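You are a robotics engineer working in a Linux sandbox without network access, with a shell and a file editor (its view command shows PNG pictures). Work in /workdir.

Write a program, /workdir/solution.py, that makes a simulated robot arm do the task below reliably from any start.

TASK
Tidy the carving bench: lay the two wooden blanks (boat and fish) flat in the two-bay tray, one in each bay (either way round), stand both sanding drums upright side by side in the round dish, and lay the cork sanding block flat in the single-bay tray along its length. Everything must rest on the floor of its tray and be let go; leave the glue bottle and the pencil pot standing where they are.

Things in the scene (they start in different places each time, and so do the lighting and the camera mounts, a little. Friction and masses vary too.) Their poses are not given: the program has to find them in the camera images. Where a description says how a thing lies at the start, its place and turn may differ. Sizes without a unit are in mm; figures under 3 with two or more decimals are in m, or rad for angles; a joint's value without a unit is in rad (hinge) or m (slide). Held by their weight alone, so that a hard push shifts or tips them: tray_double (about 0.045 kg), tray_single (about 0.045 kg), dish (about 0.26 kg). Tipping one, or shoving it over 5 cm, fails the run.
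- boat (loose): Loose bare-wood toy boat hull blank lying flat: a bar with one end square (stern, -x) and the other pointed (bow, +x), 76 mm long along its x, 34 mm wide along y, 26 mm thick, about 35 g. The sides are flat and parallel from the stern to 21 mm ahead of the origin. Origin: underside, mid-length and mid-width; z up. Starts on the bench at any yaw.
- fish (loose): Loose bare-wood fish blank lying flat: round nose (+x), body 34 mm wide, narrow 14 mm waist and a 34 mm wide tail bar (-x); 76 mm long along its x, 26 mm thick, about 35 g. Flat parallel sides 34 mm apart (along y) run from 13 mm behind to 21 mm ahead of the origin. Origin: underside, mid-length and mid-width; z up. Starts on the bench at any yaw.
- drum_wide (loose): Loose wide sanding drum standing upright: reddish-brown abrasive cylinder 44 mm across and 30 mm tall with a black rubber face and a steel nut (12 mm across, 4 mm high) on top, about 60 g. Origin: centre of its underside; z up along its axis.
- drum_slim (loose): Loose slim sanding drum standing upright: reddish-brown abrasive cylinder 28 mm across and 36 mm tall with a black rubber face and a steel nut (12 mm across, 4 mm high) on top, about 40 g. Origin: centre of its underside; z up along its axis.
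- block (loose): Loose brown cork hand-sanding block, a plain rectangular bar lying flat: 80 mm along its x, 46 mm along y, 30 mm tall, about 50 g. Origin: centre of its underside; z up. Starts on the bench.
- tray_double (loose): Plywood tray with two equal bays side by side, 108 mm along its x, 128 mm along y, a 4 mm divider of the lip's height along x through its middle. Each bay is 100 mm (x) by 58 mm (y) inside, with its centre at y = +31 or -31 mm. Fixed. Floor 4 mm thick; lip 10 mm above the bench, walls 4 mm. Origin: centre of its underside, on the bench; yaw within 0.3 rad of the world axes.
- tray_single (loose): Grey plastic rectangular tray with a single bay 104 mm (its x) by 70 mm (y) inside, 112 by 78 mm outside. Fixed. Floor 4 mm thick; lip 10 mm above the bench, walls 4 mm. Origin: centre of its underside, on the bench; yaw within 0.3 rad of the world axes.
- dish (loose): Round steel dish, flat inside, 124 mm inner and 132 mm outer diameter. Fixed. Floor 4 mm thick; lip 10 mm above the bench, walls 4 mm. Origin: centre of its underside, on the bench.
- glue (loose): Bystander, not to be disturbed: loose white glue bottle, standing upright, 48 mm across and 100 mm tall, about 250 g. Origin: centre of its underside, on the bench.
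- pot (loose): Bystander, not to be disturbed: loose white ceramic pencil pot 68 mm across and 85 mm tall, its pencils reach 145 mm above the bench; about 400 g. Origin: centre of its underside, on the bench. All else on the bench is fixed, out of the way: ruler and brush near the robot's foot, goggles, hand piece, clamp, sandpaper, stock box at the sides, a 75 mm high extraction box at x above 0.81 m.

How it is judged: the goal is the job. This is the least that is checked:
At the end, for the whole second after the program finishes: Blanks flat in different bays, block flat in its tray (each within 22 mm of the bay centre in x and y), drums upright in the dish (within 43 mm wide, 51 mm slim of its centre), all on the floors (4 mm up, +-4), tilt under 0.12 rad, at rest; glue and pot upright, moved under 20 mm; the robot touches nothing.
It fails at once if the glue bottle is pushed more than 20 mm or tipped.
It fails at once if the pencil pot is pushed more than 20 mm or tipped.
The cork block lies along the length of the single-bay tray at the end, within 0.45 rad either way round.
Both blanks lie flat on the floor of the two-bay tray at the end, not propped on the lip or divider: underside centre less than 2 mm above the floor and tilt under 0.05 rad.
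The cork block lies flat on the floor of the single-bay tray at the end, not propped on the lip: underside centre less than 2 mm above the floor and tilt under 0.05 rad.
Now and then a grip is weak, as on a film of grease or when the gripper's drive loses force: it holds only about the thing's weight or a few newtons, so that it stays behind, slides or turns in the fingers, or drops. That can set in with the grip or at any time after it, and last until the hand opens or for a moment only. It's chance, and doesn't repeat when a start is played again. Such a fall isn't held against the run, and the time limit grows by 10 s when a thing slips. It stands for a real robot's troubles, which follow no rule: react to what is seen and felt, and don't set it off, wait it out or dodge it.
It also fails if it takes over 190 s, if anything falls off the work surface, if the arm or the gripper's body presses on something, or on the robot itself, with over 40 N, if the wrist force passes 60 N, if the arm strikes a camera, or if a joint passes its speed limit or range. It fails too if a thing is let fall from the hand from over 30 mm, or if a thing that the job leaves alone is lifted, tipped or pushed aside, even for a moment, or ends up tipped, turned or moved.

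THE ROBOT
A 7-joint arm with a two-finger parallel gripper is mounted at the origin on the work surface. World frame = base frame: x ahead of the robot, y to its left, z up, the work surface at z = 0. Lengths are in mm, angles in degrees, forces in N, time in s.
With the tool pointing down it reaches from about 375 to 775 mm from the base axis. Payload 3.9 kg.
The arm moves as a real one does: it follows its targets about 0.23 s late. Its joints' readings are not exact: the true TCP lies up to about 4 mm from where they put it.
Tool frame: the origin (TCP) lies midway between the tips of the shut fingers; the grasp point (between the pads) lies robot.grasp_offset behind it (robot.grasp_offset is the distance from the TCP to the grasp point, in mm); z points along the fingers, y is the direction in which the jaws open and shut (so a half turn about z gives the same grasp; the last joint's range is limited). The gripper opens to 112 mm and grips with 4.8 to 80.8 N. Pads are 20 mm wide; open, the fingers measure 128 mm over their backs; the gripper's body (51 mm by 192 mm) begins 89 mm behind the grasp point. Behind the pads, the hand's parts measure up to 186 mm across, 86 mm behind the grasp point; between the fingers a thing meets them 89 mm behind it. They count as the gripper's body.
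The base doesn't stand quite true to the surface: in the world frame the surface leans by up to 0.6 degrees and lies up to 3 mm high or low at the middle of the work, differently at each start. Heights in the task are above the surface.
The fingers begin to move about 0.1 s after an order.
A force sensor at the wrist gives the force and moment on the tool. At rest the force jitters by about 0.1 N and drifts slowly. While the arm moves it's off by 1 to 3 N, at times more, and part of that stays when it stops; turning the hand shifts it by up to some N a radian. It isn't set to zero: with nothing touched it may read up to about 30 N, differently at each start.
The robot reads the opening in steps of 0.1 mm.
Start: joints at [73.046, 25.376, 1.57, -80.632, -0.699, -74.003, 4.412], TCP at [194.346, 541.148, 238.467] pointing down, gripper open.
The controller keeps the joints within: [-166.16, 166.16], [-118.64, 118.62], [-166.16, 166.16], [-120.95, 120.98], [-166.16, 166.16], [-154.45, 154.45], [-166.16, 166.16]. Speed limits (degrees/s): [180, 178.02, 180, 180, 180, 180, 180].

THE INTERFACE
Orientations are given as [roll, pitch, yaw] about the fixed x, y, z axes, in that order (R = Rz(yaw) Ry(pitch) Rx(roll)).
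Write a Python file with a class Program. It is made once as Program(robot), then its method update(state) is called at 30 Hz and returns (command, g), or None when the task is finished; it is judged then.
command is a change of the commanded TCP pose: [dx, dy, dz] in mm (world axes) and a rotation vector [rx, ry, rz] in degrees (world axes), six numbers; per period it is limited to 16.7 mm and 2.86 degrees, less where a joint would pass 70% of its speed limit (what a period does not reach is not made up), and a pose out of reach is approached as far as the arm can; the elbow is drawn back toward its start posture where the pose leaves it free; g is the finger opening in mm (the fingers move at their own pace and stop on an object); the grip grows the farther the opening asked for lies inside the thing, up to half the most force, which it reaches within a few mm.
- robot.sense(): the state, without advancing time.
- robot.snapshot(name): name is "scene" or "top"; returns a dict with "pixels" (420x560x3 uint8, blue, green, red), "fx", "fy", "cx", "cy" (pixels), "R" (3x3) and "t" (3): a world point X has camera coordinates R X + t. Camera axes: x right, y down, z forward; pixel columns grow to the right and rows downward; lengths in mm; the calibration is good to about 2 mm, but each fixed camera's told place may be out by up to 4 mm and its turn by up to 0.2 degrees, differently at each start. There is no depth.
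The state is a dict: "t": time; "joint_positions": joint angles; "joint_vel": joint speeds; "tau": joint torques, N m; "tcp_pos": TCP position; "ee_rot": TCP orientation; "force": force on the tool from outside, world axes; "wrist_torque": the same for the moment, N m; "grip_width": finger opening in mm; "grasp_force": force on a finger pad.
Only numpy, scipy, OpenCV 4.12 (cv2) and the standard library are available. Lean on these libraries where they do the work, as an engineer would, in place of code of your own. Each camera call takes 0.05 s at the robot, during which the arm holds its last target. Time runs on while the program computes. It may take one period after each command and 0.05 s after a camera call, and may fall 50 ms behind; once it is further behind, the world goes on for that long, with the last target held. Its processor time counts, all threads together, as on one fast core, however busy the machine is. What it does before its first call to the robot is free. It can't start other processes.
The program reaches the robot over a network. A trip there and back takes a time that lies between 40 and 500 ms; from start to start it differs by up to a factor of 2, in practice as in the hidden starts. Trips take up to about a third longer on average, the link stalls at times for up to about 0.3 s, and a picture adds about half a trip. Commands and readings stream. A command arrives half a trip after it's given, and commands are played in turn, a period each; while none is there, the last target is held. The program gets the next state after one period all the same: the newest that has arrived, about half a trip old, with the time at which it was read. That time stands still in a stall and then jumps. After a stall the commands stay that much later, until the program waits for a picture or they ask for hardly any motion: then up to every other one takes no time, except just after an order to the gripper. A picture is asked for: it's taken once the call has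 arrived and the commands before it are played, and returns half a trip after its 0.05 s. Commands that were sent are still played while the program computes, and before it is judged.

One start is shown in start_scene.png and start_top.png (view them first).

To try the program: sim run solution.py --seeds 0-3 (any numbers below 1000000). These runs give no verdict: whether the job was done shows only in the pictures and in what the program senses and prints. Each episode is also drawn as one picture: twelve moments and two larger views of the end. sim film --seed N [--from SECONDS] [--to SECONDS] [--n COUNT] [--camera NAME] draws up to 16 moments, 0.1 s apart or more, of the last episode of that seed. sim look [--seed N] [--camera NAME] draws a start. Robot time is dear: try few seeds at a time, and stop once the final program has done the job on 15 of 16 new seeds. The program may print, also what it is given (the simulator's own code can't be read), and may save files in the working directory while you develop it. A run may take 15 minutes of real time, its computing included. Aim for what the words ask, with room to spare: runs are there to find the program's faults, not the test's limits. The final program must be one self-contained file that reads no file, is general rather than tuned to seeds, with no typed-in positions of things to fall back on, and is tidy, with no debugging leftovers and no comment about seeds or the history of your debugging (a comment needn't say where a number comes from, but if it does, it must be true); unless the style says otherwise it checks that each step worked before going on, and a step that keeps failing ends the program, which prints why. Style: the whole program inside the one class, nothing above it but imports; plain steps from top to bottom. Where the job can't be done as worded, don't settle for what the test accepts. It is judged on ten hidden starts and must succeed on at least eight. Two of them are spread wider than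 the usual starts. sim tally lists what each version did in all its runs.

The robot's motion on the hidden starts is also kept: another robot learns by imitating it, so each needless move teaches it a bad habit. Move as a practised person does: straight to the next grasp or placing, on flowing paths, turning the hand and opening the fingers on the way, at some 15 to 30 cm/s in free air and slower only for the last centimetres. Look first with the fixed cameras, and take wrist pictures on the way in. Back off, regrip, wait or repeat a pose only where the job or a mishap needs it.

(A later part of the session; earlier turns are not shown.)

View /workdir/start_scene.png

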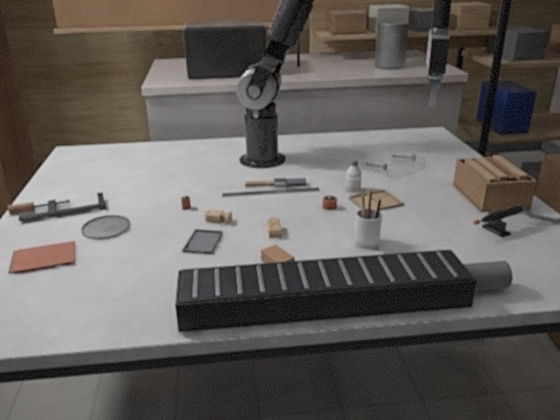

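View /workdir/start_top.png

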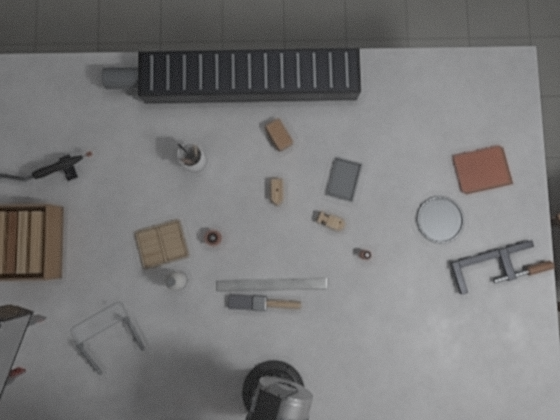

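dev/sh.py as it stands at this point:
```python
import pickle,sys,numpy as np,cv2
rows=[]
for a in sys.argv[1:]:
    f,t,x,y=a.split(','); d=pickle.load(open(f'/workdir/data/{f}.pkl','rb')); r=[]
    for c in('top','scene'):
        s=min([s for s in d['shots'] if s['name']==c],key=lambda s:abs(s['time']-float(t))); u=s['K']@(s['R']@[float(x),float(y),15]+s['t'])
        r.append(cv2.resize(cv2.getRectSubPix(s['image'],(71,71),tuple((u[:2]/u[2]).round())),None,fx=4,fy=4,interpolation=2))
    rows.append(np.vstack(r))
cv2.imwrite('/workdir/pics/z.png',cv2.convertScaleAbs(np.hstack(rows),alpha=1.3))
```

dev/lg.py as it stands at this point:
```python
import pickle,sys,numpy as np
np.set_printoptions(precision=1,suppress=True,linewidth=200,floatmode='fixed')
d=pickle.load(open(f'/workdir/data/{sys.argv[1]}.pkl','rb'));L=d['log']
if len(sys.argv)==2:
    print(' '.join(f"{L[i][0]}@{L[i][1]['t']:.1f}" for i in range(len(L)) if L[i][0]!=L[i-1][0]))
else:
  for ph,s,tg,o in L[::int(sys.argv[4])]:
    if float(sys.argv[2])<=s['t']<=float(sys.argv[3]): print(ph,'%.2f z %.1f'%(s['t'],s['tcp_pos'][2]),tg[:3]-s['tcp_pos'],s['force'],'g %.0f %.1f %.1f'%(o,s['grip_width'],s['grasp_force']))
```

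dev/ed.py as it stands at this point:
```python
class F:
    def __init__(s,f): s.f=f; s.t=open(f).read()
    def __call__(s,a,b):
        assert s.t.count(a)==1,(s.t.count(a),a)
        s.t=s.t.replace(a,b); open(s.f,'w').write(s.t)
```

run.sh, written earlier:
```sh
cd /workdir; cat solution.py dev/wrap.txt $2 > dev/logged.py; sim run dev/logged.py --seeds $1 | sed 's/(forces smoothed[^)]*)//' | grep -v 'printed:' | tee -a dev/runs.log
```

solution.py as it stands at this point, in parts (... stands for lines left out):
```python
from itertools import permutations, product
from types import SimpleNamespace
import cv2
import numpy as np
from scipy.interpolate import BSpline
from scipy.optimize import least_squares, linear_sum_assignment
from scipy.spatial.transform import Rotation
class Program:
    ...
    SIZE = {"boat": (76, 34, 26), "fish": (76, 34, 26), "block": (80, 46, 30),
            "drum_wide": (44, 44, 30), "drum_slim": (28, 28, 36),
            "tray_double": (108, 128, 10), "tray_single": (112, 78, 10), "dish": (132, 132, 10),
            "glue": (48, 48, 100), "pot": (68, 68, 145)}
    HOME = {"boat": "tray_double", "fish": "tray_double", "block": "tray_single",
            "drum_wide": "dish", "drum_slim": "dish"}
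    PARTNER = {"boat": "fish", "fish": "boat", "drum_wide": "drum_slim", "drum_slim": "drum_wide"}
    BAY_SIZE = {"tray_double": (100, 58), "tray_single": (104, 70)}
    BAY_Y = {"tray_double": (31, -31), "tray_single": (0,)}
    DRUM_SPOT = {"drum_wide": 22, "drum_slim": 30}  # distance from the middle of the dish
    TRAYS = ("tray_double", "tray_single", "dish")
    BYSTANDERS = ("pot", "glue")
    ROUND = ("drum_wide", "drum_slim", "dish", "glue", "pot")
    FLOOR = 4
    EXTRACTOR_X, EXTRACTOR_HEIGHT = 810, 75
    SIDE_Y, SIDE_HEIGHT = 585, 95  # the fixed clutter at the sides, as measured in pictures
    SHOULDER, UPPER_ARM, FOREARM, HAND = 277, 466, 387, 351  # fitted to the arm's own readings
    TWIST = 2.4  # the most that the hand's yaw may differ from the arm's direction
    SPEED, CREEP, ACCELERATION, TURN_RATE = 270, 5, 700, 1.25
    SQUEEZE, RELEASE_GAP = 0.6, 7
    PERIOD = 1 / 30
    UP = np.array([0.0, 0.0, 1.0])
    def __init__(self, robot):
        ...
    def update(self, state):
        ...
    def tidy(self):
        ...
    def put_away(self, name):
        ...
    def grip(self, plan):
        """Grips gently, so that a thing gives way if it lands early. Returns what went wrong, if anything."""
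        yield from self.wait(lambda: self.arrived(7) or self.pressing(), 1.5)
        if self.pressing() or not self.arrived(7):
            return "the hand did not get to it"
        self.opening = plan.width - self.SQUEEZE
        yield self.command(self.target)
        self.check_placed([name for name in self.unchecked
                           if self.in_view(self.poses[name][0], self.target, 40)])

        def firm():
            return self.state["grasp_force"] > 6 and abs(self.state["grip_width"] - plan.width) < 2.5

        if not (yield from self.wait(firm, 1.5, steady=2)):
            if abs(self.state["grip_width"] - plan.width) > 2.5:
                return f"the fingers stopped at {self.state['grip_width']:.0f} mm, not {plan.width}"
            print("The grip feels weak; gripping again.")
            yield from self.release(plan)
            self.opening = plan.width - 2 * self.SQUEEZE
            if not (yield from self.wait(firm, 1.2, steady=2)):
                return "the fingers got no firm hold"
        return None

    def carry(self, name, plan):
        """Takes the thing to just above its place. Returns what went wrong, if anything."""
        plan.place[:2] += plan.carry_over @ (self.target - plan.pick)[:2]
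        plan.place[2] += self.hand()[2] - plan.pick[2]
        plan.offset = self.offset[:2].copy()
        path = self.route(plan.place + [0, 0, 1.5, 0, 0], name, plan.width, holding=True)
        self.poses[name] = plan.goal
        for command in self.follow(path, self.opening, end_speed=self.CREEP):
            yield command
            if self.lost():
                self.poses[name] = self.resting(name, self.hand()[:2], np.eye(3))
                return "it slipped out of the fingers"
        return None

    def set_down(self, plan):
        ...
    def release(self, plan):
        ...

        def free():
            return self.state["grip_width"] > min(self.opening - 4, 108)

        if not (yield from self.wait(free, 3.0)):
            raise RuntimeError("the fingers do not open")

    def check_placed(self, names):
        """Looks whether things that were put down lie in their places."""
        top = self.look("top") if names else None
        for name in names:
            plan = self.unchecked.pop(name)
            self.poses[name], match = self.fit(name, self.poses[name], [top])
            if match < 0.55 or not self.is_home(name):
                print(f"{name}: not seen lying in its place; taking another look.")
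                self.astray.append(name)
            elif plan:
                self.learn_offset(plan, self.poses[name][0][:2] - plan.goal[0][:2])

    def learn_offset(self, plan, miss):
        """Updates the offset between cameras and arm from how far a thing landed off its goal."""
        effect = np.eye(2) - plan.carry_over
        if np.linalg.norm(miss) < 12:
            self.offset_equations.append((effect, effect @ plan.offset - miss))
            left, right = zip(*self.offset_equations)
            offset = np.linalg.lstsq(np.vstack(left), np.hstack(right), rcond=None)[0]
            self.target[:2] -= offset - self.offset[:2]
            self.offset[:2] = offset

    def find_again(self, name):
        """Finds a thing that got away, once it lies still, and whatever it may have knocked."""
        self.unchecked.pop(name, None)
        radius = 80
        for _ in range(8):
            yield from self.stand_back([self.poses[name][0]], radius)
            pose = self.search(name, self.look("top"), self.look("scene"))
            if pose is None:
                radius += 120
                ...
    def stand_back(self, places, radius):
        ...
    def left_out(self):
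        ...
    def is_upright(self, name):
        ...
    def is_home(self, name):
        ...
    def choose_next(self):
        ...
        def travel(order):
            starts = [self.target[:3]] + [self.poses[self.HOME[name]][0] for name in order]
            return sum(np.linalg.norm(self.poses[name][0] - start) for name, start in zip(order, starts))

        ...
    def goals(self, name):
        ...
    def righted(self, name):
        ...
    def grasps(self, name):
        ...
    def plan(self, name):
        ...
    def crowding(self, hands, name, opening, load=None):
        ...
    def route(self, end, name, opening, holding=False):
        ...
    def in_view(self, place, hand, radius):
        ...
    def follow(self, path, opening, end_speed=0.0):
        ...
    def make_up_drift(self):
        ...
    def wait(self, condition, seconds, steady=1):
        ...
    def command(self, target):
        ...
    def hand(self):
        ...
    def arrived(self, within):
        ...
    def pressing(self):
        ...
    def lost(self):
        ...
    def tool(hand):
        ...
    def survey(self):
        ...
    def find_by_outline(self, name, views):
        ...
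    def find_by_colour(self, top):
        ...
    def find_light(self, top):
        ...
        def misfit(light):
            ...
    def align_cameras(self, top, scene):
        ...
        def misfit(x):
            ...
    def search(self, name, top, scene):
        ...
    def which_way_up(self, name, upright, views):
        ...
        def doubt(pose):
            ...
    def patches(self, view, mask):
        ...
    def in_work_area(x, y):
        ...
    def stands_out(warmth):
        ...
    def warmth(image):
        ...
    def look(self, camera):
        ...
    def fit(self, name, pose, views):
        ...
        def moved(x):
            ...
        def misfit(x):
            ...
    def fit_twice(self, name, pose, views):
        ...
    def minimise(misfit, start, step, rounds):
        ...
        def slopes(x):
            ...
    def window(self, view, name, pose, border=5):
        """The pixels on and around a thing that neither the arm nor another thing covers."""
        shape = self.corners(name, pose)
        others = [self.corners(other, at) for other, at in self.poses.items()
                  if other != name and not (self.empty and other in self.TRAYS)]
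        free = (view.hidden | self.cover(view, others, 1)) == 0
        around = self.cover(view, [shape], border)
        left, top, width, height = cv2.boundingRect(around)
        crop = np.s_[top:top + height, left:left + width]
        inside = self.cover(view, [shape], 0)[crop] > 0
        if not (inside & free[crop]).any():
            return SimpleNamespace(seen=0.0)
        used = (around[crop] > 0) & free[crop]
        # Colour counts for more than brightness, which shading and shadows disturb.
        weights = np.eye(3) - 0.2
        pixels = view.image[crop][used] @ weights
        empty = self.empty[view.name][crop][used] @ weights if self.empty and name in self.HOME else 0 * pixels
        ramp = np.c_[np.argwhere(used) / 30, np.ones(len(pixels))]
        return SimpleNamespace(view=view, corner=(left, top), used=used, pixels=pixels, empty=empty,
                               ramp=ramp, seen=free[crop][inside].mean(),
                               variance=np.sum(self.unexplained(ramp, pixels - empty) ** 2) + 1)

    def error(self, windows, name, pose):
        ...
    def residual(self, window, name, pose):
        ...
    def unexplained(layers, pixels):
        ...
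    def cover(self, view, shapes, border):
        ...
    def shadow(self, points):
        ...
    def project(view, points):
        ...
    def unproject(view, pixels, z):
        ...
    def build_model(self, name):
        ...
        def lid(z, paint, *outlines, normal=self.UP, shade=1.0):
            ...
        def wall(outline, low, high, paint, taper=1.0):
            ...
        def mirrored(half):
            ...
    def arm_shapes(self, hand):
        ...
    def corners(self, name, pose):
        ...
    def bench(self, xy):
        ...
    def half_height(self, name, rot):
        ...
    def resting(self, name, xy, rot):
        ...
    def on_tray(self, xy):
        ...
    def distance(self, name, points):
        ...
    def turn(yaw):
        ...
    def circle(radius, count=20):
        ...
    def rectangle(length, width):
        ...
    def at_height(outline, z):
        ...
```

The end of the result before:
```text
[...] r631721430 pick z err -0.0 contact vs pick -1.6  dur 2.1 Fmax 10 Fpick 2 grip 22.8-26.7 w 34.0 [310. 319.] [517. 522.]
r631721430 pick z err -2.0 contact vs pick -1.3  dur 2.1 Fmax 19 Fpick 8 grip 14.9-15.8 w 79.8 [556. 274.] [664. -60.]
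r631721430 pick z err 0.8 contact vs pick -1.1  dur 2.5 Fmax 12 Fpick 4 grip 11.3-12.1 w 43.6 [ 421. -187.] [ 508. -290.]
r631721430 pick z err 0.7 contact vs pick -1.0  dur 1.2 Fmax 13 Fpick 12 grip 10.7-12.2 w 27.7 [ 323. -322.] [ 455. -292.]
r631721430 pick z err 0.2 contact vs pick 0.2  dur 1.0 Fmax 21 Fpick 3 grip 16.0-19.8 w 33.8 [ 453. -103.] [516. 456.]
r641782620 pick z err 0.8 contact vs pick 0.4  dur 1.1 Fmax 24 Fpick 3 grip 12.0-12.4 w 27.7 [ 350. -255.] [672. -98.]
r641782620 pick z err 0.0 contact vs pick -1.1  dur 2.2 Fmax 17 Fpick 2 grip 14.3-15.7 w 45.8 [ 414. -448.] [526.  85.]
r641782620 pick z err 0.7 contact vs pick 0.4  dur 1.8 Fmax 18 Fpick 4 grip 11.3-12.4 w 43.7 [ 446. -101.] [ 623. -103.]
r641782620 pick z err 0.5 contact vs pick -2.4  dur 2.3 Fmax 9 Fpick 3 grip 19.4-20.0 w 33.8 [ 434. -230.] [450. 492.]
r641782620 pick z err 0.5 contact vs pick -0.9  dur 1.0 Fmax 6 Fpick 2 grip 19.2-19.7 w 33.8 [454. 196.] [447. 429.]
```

```bash
cd /workdir; python3 dev/sh.py r609417596,0,530,277 r609417596,41.4,530,277 r641782620,0,448,470 r641782620,39.7,448,470 r604479471,99,600,-230 r609417596,99,700,100; python3 dev/lg.py r609417596; python3 dev/lg.py r604479471;python3 dev/lg.py r609417596 31.5 36 4
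```

View /workdir/pics/z.png

```text
go@0.0 grip@4.2 carry@5.1 down@7.7 rel@9.5 go@9.7 grip@12.9 carry@14.2 down@17.7 rel@18.8 go@19.1 grip@21.8 carry@22.9 down@24.4 rel@26.2 go@26.5 grip@28.6 carry@29.6 down@33.2 rel@33.8 go@34.1 grip@36.0 carry@36.9 down@38.6 rel@39.9 back@40.2
go@0.0 grip@4.1 carry@5.1 down@6.6 rel@8.3 go@8.8 grip@10.6 carry@12.0 down@13.8 rel@15.1 go@15.7 grip@17.7 carry@19.1 down@21.0 rel@22.9 go@23.2 grip@25.4 carry@26.6 down@28.8 rel@31.2 go@31.7 grip@33.5 carry@34.7 down@37.4 rel@39.4 back@39.8
carry 31.58 z 76.9 [ 37.8 108.5  -1.9] [ 0.9 -5.5 -1.9] g 43 43.6 11.5
carry 31.73 z 79.0 [ 35.2 106.7  -4.0] [ 0.9 -5.1 -0.1] g 43 43.6 11.5
carry 31.85 z 79.2 [ 35.9 109.0  -4.2] [ 1.0 -5.4 -1.1] g 43 43.6 11.5
carry 31.99 z 79.3 [ 35.4 108.1  -4.3] [ 0.3 -5.1 -1.1] g 43 43.6 11.5
carry 32.12 z 79.4 [ 36.2 111.0  -4.4] [ 0.4 -5.4  0.5] g 43 43.6 11.5
carry 32.24 z 79.6 [ 36.8 113.4  -4.6] [ 1.4 -5.5 -1.5] g 43 43.6 11.5
carry 32.38 z 79.8 [ 36.7 113.5  -4.9] [ 1.5 -6.2  0.8] g 43 43.6 11.5
carry 32.52 z 80.0 [ 34.6 107.9  -6.9] [ 0.1 -4.0 -1.1] g 43 43.6 11.5
carry 32.67 z 80.2 [ 26.7  85.8 -17.5] [ 0.8 -5.6  1.7] g 43 43.6 11.5
carry 32.77 z 80.0 [ 17.5  59.9 -37.9] [ 0.7 -5.9 -0.1] g 43 43.6 11.5
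carry 32.92 z 76.6 [  6.4  27.1 -47.7] [ 1.7 -4.5  0.6] g 43 43.6 11.5
carry 33.04 z 66.7 [  2.8  12.4 -45.5] [-0.3 -3.8  0.9] g 43 43.6 11.5
down 33.17 z 48.7 [  1.6   5.2 -29.7] [ 1.8 -4.5 -0.9] g 43 43.6 11.5
down 33.33 z 33.3 [ -0.1   1.4 -14.3] [ 2.0 -5.6 -1.0] g 43 43.6 11.5
down 33.45 z 26.1 [-1.5 -0.8 -7.1] [ 2.0 -5.4 -0.6] g 43 43.6 11.5
down 33.59 z 22.3 [-1.4 -1.7 -3.4] [ 1.5 -5.5 -0.5] g 43 43.6 11.5
down 33.73 z 20.8 [-0.6 -1.9 -2.3] [ 1.0 -5.7  0.9] g 43 43.6 11.5
rel 33.85 z 20.8 [-0.5 -2.0 -0.0] [ 0.9 -6.8  4.8] g 51 43.6 11.5
rel 33.99 z 20.7 [-0.7 -1.9  0.0] [ 0.5 -4.2  5.1] g 51 43.6 11.5
go 34.11 z 20.5 [-0.7 -0.9  3.8] [ 1.0 -5.3  0.8] g 51 49.9 0.0
go 34.24 z 20.6 [-0.9 -0.6 19.2] [ 1.1 -5.6  0.8] g 51 50.9 0.0
go 34.39 z 20.6 [-2.0 -6.9 40.8] [ 1.4 -4.9  0.3] g 51 51.0 0.0
go 34.52 z 22.2 [ -4.1 -28.2  47.0] [ 0.9 -6.1 -1.0] g 58 51.0 0.0
go 34.66 z 38.3 [-13.0 -62.5  31.7] [ 1.6 -5.3  0.3] g 58 51.0 0.0
go 34.79 z 58.7 [-23.6 -92.9  11.3] [ 1.7 -4.2  1.9] g 58 57.0 0.0
go 34.92 z 67.8 [ -25.7 -102.6    2.2] [ 1.8 -4.1  0.9] g 58 58.0 0.0
go 35.06 z 70.9 [ -27.2 -105.8   -0.9] [ 2.7 -5.1  1.3] g 58 58.0 0.0
go 35.18 z 72.0 [ -28.4 -109.2   -2.1] [ 1.0 -6.0  0.6] g 58 58.0 0.0
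go 35.32 z 72.3 [ -27.3 -103.8   -5.4] [ 1.5 -4.6  0.7] g 58 58.0 0.0
go 35.46 z 72.4 [-21.2 -79.6 -19.4] [ 1.9 -5.3 -0.2] g 58 58.0 0.0
go 35.59 z 71.7 [-12.7 -46.5 -39.2] [ 1.8 -5.3  0.0] g 58 58.0 0.0
go 35.72 z 67.4 [ -6.5 -21.7 -47.1] [ 0.6 -5.7 -0.3] g 58 58.0 0.0
go 35.86 z 56.2 [ -4.7  -8.0 -43.0] [ 0.4 -5.9  1.3] g 58 58.0 0.0
grip 35.98 z 39.4 [ -2.4  -3.5 -27.7] [ 0.6 -5.3 -0.2] g 58 58.0 0.0
```

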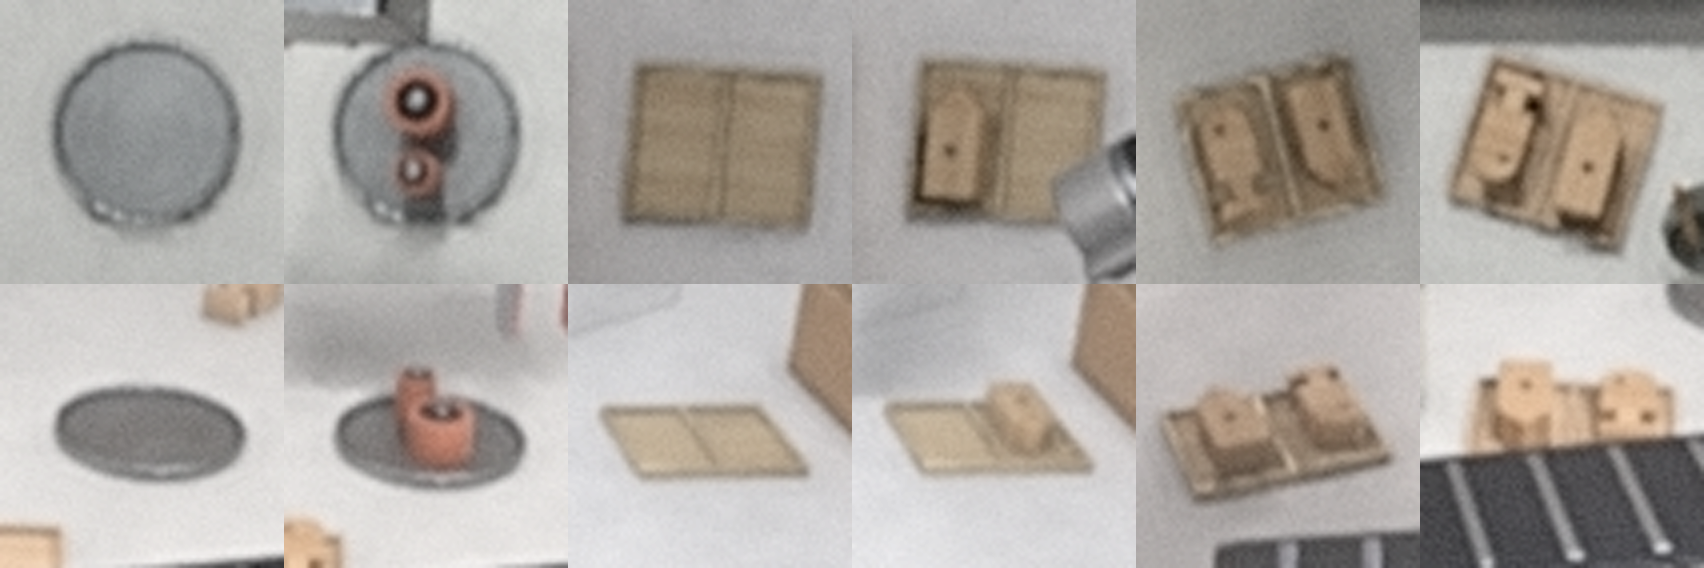

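```bash
cd /workdir; python3 - <<'E'
import sys; sys.path.insert(0,'dev')
from ed import F
r=F('solution.py')
def between(a,b,new):
    i=r.t.index(a); j=r.t.index(b,i); r(r.t[i:j],new)
r("[0, 0, 1.5, 0, 0]","[0, 0, 0.7, 0, 0]")
between("    def check_placed","    def learn_offset",'''    def check_placed(self, names):
        """Looks from above whether the named things lie in their places."""
        top = self.look("top") if names else None
        for name in names:
            plan = self.unchecked.pop(name)
            pose, match = self.fit_twice(name, self.poses[name], [top])
            self.poses[name] = self.which_way_up(name, pose, [top]) if 0.4 <= match < 0.8 else pose
            if match < 0.4 or not self.is_home(name):
                print(f"{name}: not seen lying in its place; taking another look.")
                self.astray.append(name)
            elif plan:
                self.learn_offset(plan, self.poses[name][0][:2] - plan.goal[0][:2])

    def glance_from_front(self):
        """Measures new placings that the arm hides from above. Their check from above comes later."""
        fresh = {name: plan for name, plan in self.unchecked.items() if plan}
        scene = self.look("scene") if fresh else None
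        for name, plan in fresh.items():
            pose, match = self.fit_twice(name, plan.goal, [scene])
            if match > 0.75 and self.window(scene, name, pose).seen > 0.9:
                self.poses[name], self.unchecked[name] = pose, None
                self.learn_offset(plan, pose[0][:2] - plan.goal[0][:2])
                if not self.is_home(name):
                    self.astray.append(name)

''')
r('''self.target, 40)])
''','''self.target, 40)])
        self.glance_from_front()
''')
r('''        free = (view.hidden | self.cover(view, others, 1)) == 0
''','''        shadows = self.cover(view, [self.shadow(other) for other in others], 1) > self.cover(view, [shape], 1)
        free = (view.hidden | self.cover(view, others, 1) | shadows) == 0
''')
r("that neither the arm nor another thing covers.","that are clear of the arm, other things and their shadows.")
r('''            return sum(np.linalg.norm(self.poses[name][0] - start) for name, start in zip(order, starts))
''','''            length = sum(np.linalg.norm(self.poses[name][0] - start) for name, start in zip(order, starts))
            # Nothing is known of the offset at first, and the dish leaves the most room for it.
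            return length - 150 * (order[0] in self.ROUND and not any(self.tries.values()))
''')
E
cat > dev/x_lip.txt <<'E'
_Q=Program
class Program(_Q):
    def plan(s,n):
        p=super().plan(n)
        if s.tries[n]==1 and n!='drum_wide':
            out=(p.goal[0]-s.poses[s.HOME[n]][0])[:2]; out=out/np.linalg.norm(out) if np.linalg.norm(out)>1 else np.array([0,1.])
            p.place[:2]+={'boat':np.array([-22,0]),'fish':19*out,'block':21*out,'drum_slim':24*out}[n]; p.place[2]+=4
        return p
E
sed -i "s/for n in s.HOME:/for n in ('boat','block','drum_slim'):/" dev/x_tip.txt
bash dev/run.sh 17,19,22 dev/x_lip.txt; bash dev/run.sh 6,23 dev/x_tip.txt
```

```text
seed 17: ran (69.08 s, 3.73 s of it while the program computed)
  peaks : {'wrist_N': 24.76, 'joint_speed': 0.42}
    fish: not seen lying in its place; taking another look.
      astray fish 11.4 [ 8.7 25.6 16.2] 0.67
    boat: its place may be blocked; taking another look.
      search boat 13.8 (array([373.6, 216.1,  12.9]), array([0., 0., 1.]))
      search fish 15.3 (array([572.7, 207.3,  17.5]), array([0., 0., 1.]))
    17.5 plan fish cost 0.7 crowd 0.0 w 34 o 64 [573.4 208.2  17.5  -5.7   0. ] [570.  189.1  17.3  -1.5  -0. ]
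    22.9 plan boat cost 1.8 crowd 0.0 w 34 o 64 [373.4 215.6  10.4 -59.5   0. ] [568.3 127.2  14.4  -1.5  -0. ]
      miss [-0.5  4.8] match 0.63 off [-0.1 -3.5]
    block: not seen lying in its place; taking another look.
      astray block 36.9 [-5.  20.8 14.1] 0.79
      search block 42.1 (array([ 610.2, -137.6,   17. ]), array([0., 0., 1.]))
    43.3 plan block cost 0.2 crowd 0.0 w 46 o 76 [ 611.9 -137.3   15.   -12.2    0. ] [ 611.3 -158.2   14.9  -10.4   -0. ]
    drum_slim: not seen lying in its place; taking another look.
      astray drum_slim 56.3 [-27.8  -6.3  16.9] 0.31
      search drum_slim 57.8 (array([ 445.4, -384.4,   17.6]), array([0., 0., 1.]))
    59.5 plan drum_slim cost 0.2 crowd 0.0 w 28 o 58 [ 445.2 -385.3   12.6  -30.     0. ] [ 465.4 -378.7   12.8  -30.    -0. ]
      miss [-7.   0.3] match 0.57 off [ 2.3 -3.7]
    The bench is tidy.
    END r725376127 boat [ -0.3 -31.6] -0d m0.86 | fish [-0.6 35.8] 1d m0.87 | block [-0.7  1.5] 1d m0.89 | drum_wide r24 m0.85 | drum_slim r37 m0.95
seed 19: ran (78.54 s, 2.85 s of it while the program computed)
  peaks : {'wrist_N': 18.06, 'joint_speed': 0.45}
    drum_slim: not seen lying in its place; taking another look.
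      astray drum_slim 11.6 [35.4  9.  13. ] 0.39
      search drum_slim 16.5 (array([ 709.9, -103.7,   22.7]), array([0., 0., 1.]))
    18.3 plan drum_slim cost 0.0 crowd 0.0 w 28 o 58 [ 710.4 -102.6   17.7    0.     0. ] [ 688.8 -107.1   17.7    0.    -0. ]
    boat: not seen lying in its place; taking another look.
      astray boat 21.2 [-21.3  36.2  12.1] 0.86
      search boat 24.9 (array([ 420.4, -388.8,   16.8]), array([0., 0., 1.]))
    26.3 plan boat cost 0.0 crowd 0.0 w 34 o 64 [ 420.4 -388.8   16.8   -1.4    0. ] [ 439.9 -393.2   16.8    0.2   -0. ]
      miss [ 1.3 -5.3] match 0.66 off [-0.  -0.5]
    39.1 plan fish cost 6.0 crowd 3.9 w 34 o 64 [ 532.2 -120.3   11.2  -65.3    0. ] [ 440.1 -455.2   14.1    0.2   -0. ]
    fish: not seen lying in its place; taking another look.
      astray fish 48.4 [  7.9 -43.1  11.9] 0.82
      search fish 54.7 (array([ 447.2, -468.7,   16.5]), array([0., 0., 1.]))
    56.4 plan fish cost 4.6 crowd 4.3 w 34 o 64 [ 447.5 -469.1   16.5   -1.9    0. ] [ 440.  -454.8   16.6   -0.7   -0. ]
    block: not seen lying in its place; taking another look.
      astray block 61.5 [ 6.7 16.2 14. ] 0.90
      search block 65.0 (array([543.5, 402.1,  21.5]), array([0., 0., 1.]))
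    66.2 plan block cost 0.3 crowd 0.0 w 46 o 76 [545.  401.8  19.5  15.8   0. ] [542.9 382.7  19.4  14.3  -0. ]
    The bench is tidy.
    END r732018978 boat [-0.9 26.3] 1d m0.78 | fish [  2.1 -27.8] -0d m0.89 | block [-1.  -0.6] -1d m0.90 | drum_wide r21 m0.92 | drum_slim r34 m0.81
seed 22: ran (64.07 s, 3.67 s of it while the program computed)
  peaks : {'wrist_N': 27.26, 'joint_speed': 0.44}
    drum_slim: not seen lying in its place; taking another look.
    fish: not seen lying in its place; taking another look.
      astray drum_slim 25.9 [-29.6   5.6  13.1] 0.51
      astray fish 25.9 [ 0.7 26.8 15.9] 0.45
    boat: its place may be blocked; taking another look.
      search boat 28.4 (array([427.4, 392.6,  12. ]), array([0., 0., 1.]))
      search fish 30.5 (array([574.1, 324.3,  15.9]), array([0., 0., 1.]))
      search drum_slim 31.8 (array([ 533.6, -177.3,   22.4]), array([0., 0., 1.]))
    33.1 plan fish cost 1.0 crowd 0.0 w 34 o 64 [574.1 324.3  15.9   0.    0. ] [580.6 307.   15.9  -1.   -0. ]
    38.4 plan boat cost 2.1 crowd 0.0 w 34 o 64 [427.4 392.6   9.5  65.2   0. ] [579.6 245.1  13.6  -1.   -0. ]
      miss [0.1 4.8] match 0.53 off [ 0.7 -3.6]
    block: not seen lying in its place; taking another look.
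      astray block 53.1 [-0.4 18.7 14. ] 0.91
      search block 54.2 (array([ 475.2, -334.1,   20. ]), array([0., 0., 1.]))
    55.4 plan block cost 0.2 crowd 0.0 w 46 o 76 [ 476.  -334.2   18.     0.3    0. ] [ 476.9 -352.1   18.     0.6   -0. ]
    The bench is tidy.
    END r725247522 boat [  0.5 -32.5] 1d m0.86 | fish [-0.  35.5] 0d m0.80 | block [0.1 1.6] -1d m0.84 | drum_wide r21 m0.88 | drum_slim r44 m0.84
seed 17 drawn, picture: /workdir/pics/film_48_17.png
seed 19 drawn, picture: /workdir/pics/film_48_19.png
seed 22 drawn, picture: /workdir/pics/film_48_22.png
3 run
seed 6: ran (131.97 s, 3.33 s of it while the program computed)
  peaks : {'wrist_N': 27.24, 'joint_speed': 0.42}
    0.0 plan boat cost 47.1 crowd 0.0 w 75.3 o 105.3 [ 390.1 -162.4   13.9   46.1   45. ] [ 389.2 -164.1   17.9   76.1  -45. ]
      TRUE boat [ 389.4 -163.1   16.9] [0. 1. 0.] [-0.2 -1.   0. ]
      search boat 16.2 (array([ 387.8, -162.5,   17. ]), array([0., 1., 0.]))
      top face -> [-0.2 -1.   0. ]
    17.5 plan block cost 9.4 crowd 0.0 w 80 o 110 [ 556.5 -181.4   13.4   52.5  -45. ] [ 555.3 -182.9   21.4   52.5   45. ]
      TRUE block [ 555.9 -182.2   22.4] [0. 1. 0.] [0.6 0.8 0. ]
      search block 30.7 (array([ 553.4, -182.2,   22.4]), array([0., 1., 0.]))
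      top face -> [0.6 0.8 0. ]
    31.8 plan drum_slim cost 7.0 crowd 0.0 w 28 o 58 [449.2 101.7  18.7  90.  -45. ] [449.2 101.8  14.7  89.5  45. ]
      TRUE drum_slim [449.2 101.7  14.6] [ 0. -1.  0.] [0. 1. 0.]
      search drum_slim 45.3 (array([446.4, 100.9,  14.6]), array([0., 1., 0.]))
      top face -> [0. 1. 0.]
    56.1 plan block cost 10.0 crowd 0.0 w 80 o 110 [ 552.8 -182.4   21.4   53.1   45. ] [ 554.  -180.9   13.4   53.1  -45. ]
      miss [0.8 2.3] match 0.42 off [ 0.  -1.6]
      search block 69.5 (array([ 555.9, -179.5,   14.4]), array([0., 0., 1.]))
    70.7 plan block cost 2.2 crowd 0.0 w 46 o 76 [ 555.1 -179.2    9.9  -34.8    0. ] [667.5 -27.2  14.1  12.6  -0. ]
    77.4 plan boat cost 47.2 crowd 0.0 w 75.3 o 105.3 [ 387.9 -163.2   18.    77.1  -45. ] [ 388.4 -161.2   13.9   77.1   45. ]
      search boat 90.1 (array([ 387.1, -164.6,   12.9]), array([0., 0., 1.]))
    91.3 plan boat cost 2.4 crowd 1.2 w 34 o 64 [ 386.9 -164.4   10.4  -13.4    0. ] [ 568.  -407.2   13.1   -0.2   -0. ]
    106.3 plan drum_slim cost 7.5 crowd 0.0 w 28 o 58 [445.8 101.4  14.7  89.8  45. ] [445.8 101.3  18.7  89.8 -45. ]
      miss [-0.8  2. ] match 0.47 off [ 1.3 -2.1]
      search drum_slim 120.8 (array([445.6, 103.2,  18.7]), array([0., 0., 1.]))
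    122.2 plan drum_slim cost 1.1 crowd 0.2 w 28 o 58 [445.6 103.2  11.2  30.    0. ] [647.7 224.   15.   30.   -0. ]
      miss [-0.7  0.6] match 0.64 off [ 1.9 -2.1]
    The bench is tidy.
    END r810678483 boat [  1.8 -29.8] -1d m0.85 | fish [ 0.8 33.2] -1d m0.86 | block [1.7 0.8] -2d m0.92 | drum_wide r20 m0.91 | drum_slim r31 m0.93
seed 23: ran (3.37 s, 1.16 s of it while the program computed)
  peaks : {'wrist_N': 0.14, 'joint_speed': 0.0}
    Stopped: the hand has no safe way to move the boat.
    END r737507925 boat [ -27.5 -404.9] -89d m0.93 | fish [ -39.2 -550.8] -86d m0.90 | block [ -96.5 -167. ] -73d m0.92 | drum_wide r266 m0.96 | drum_slim r298 m0.95
seed 6 drawn, picture: /workdir/pics/film_50_6.png
2 run
```

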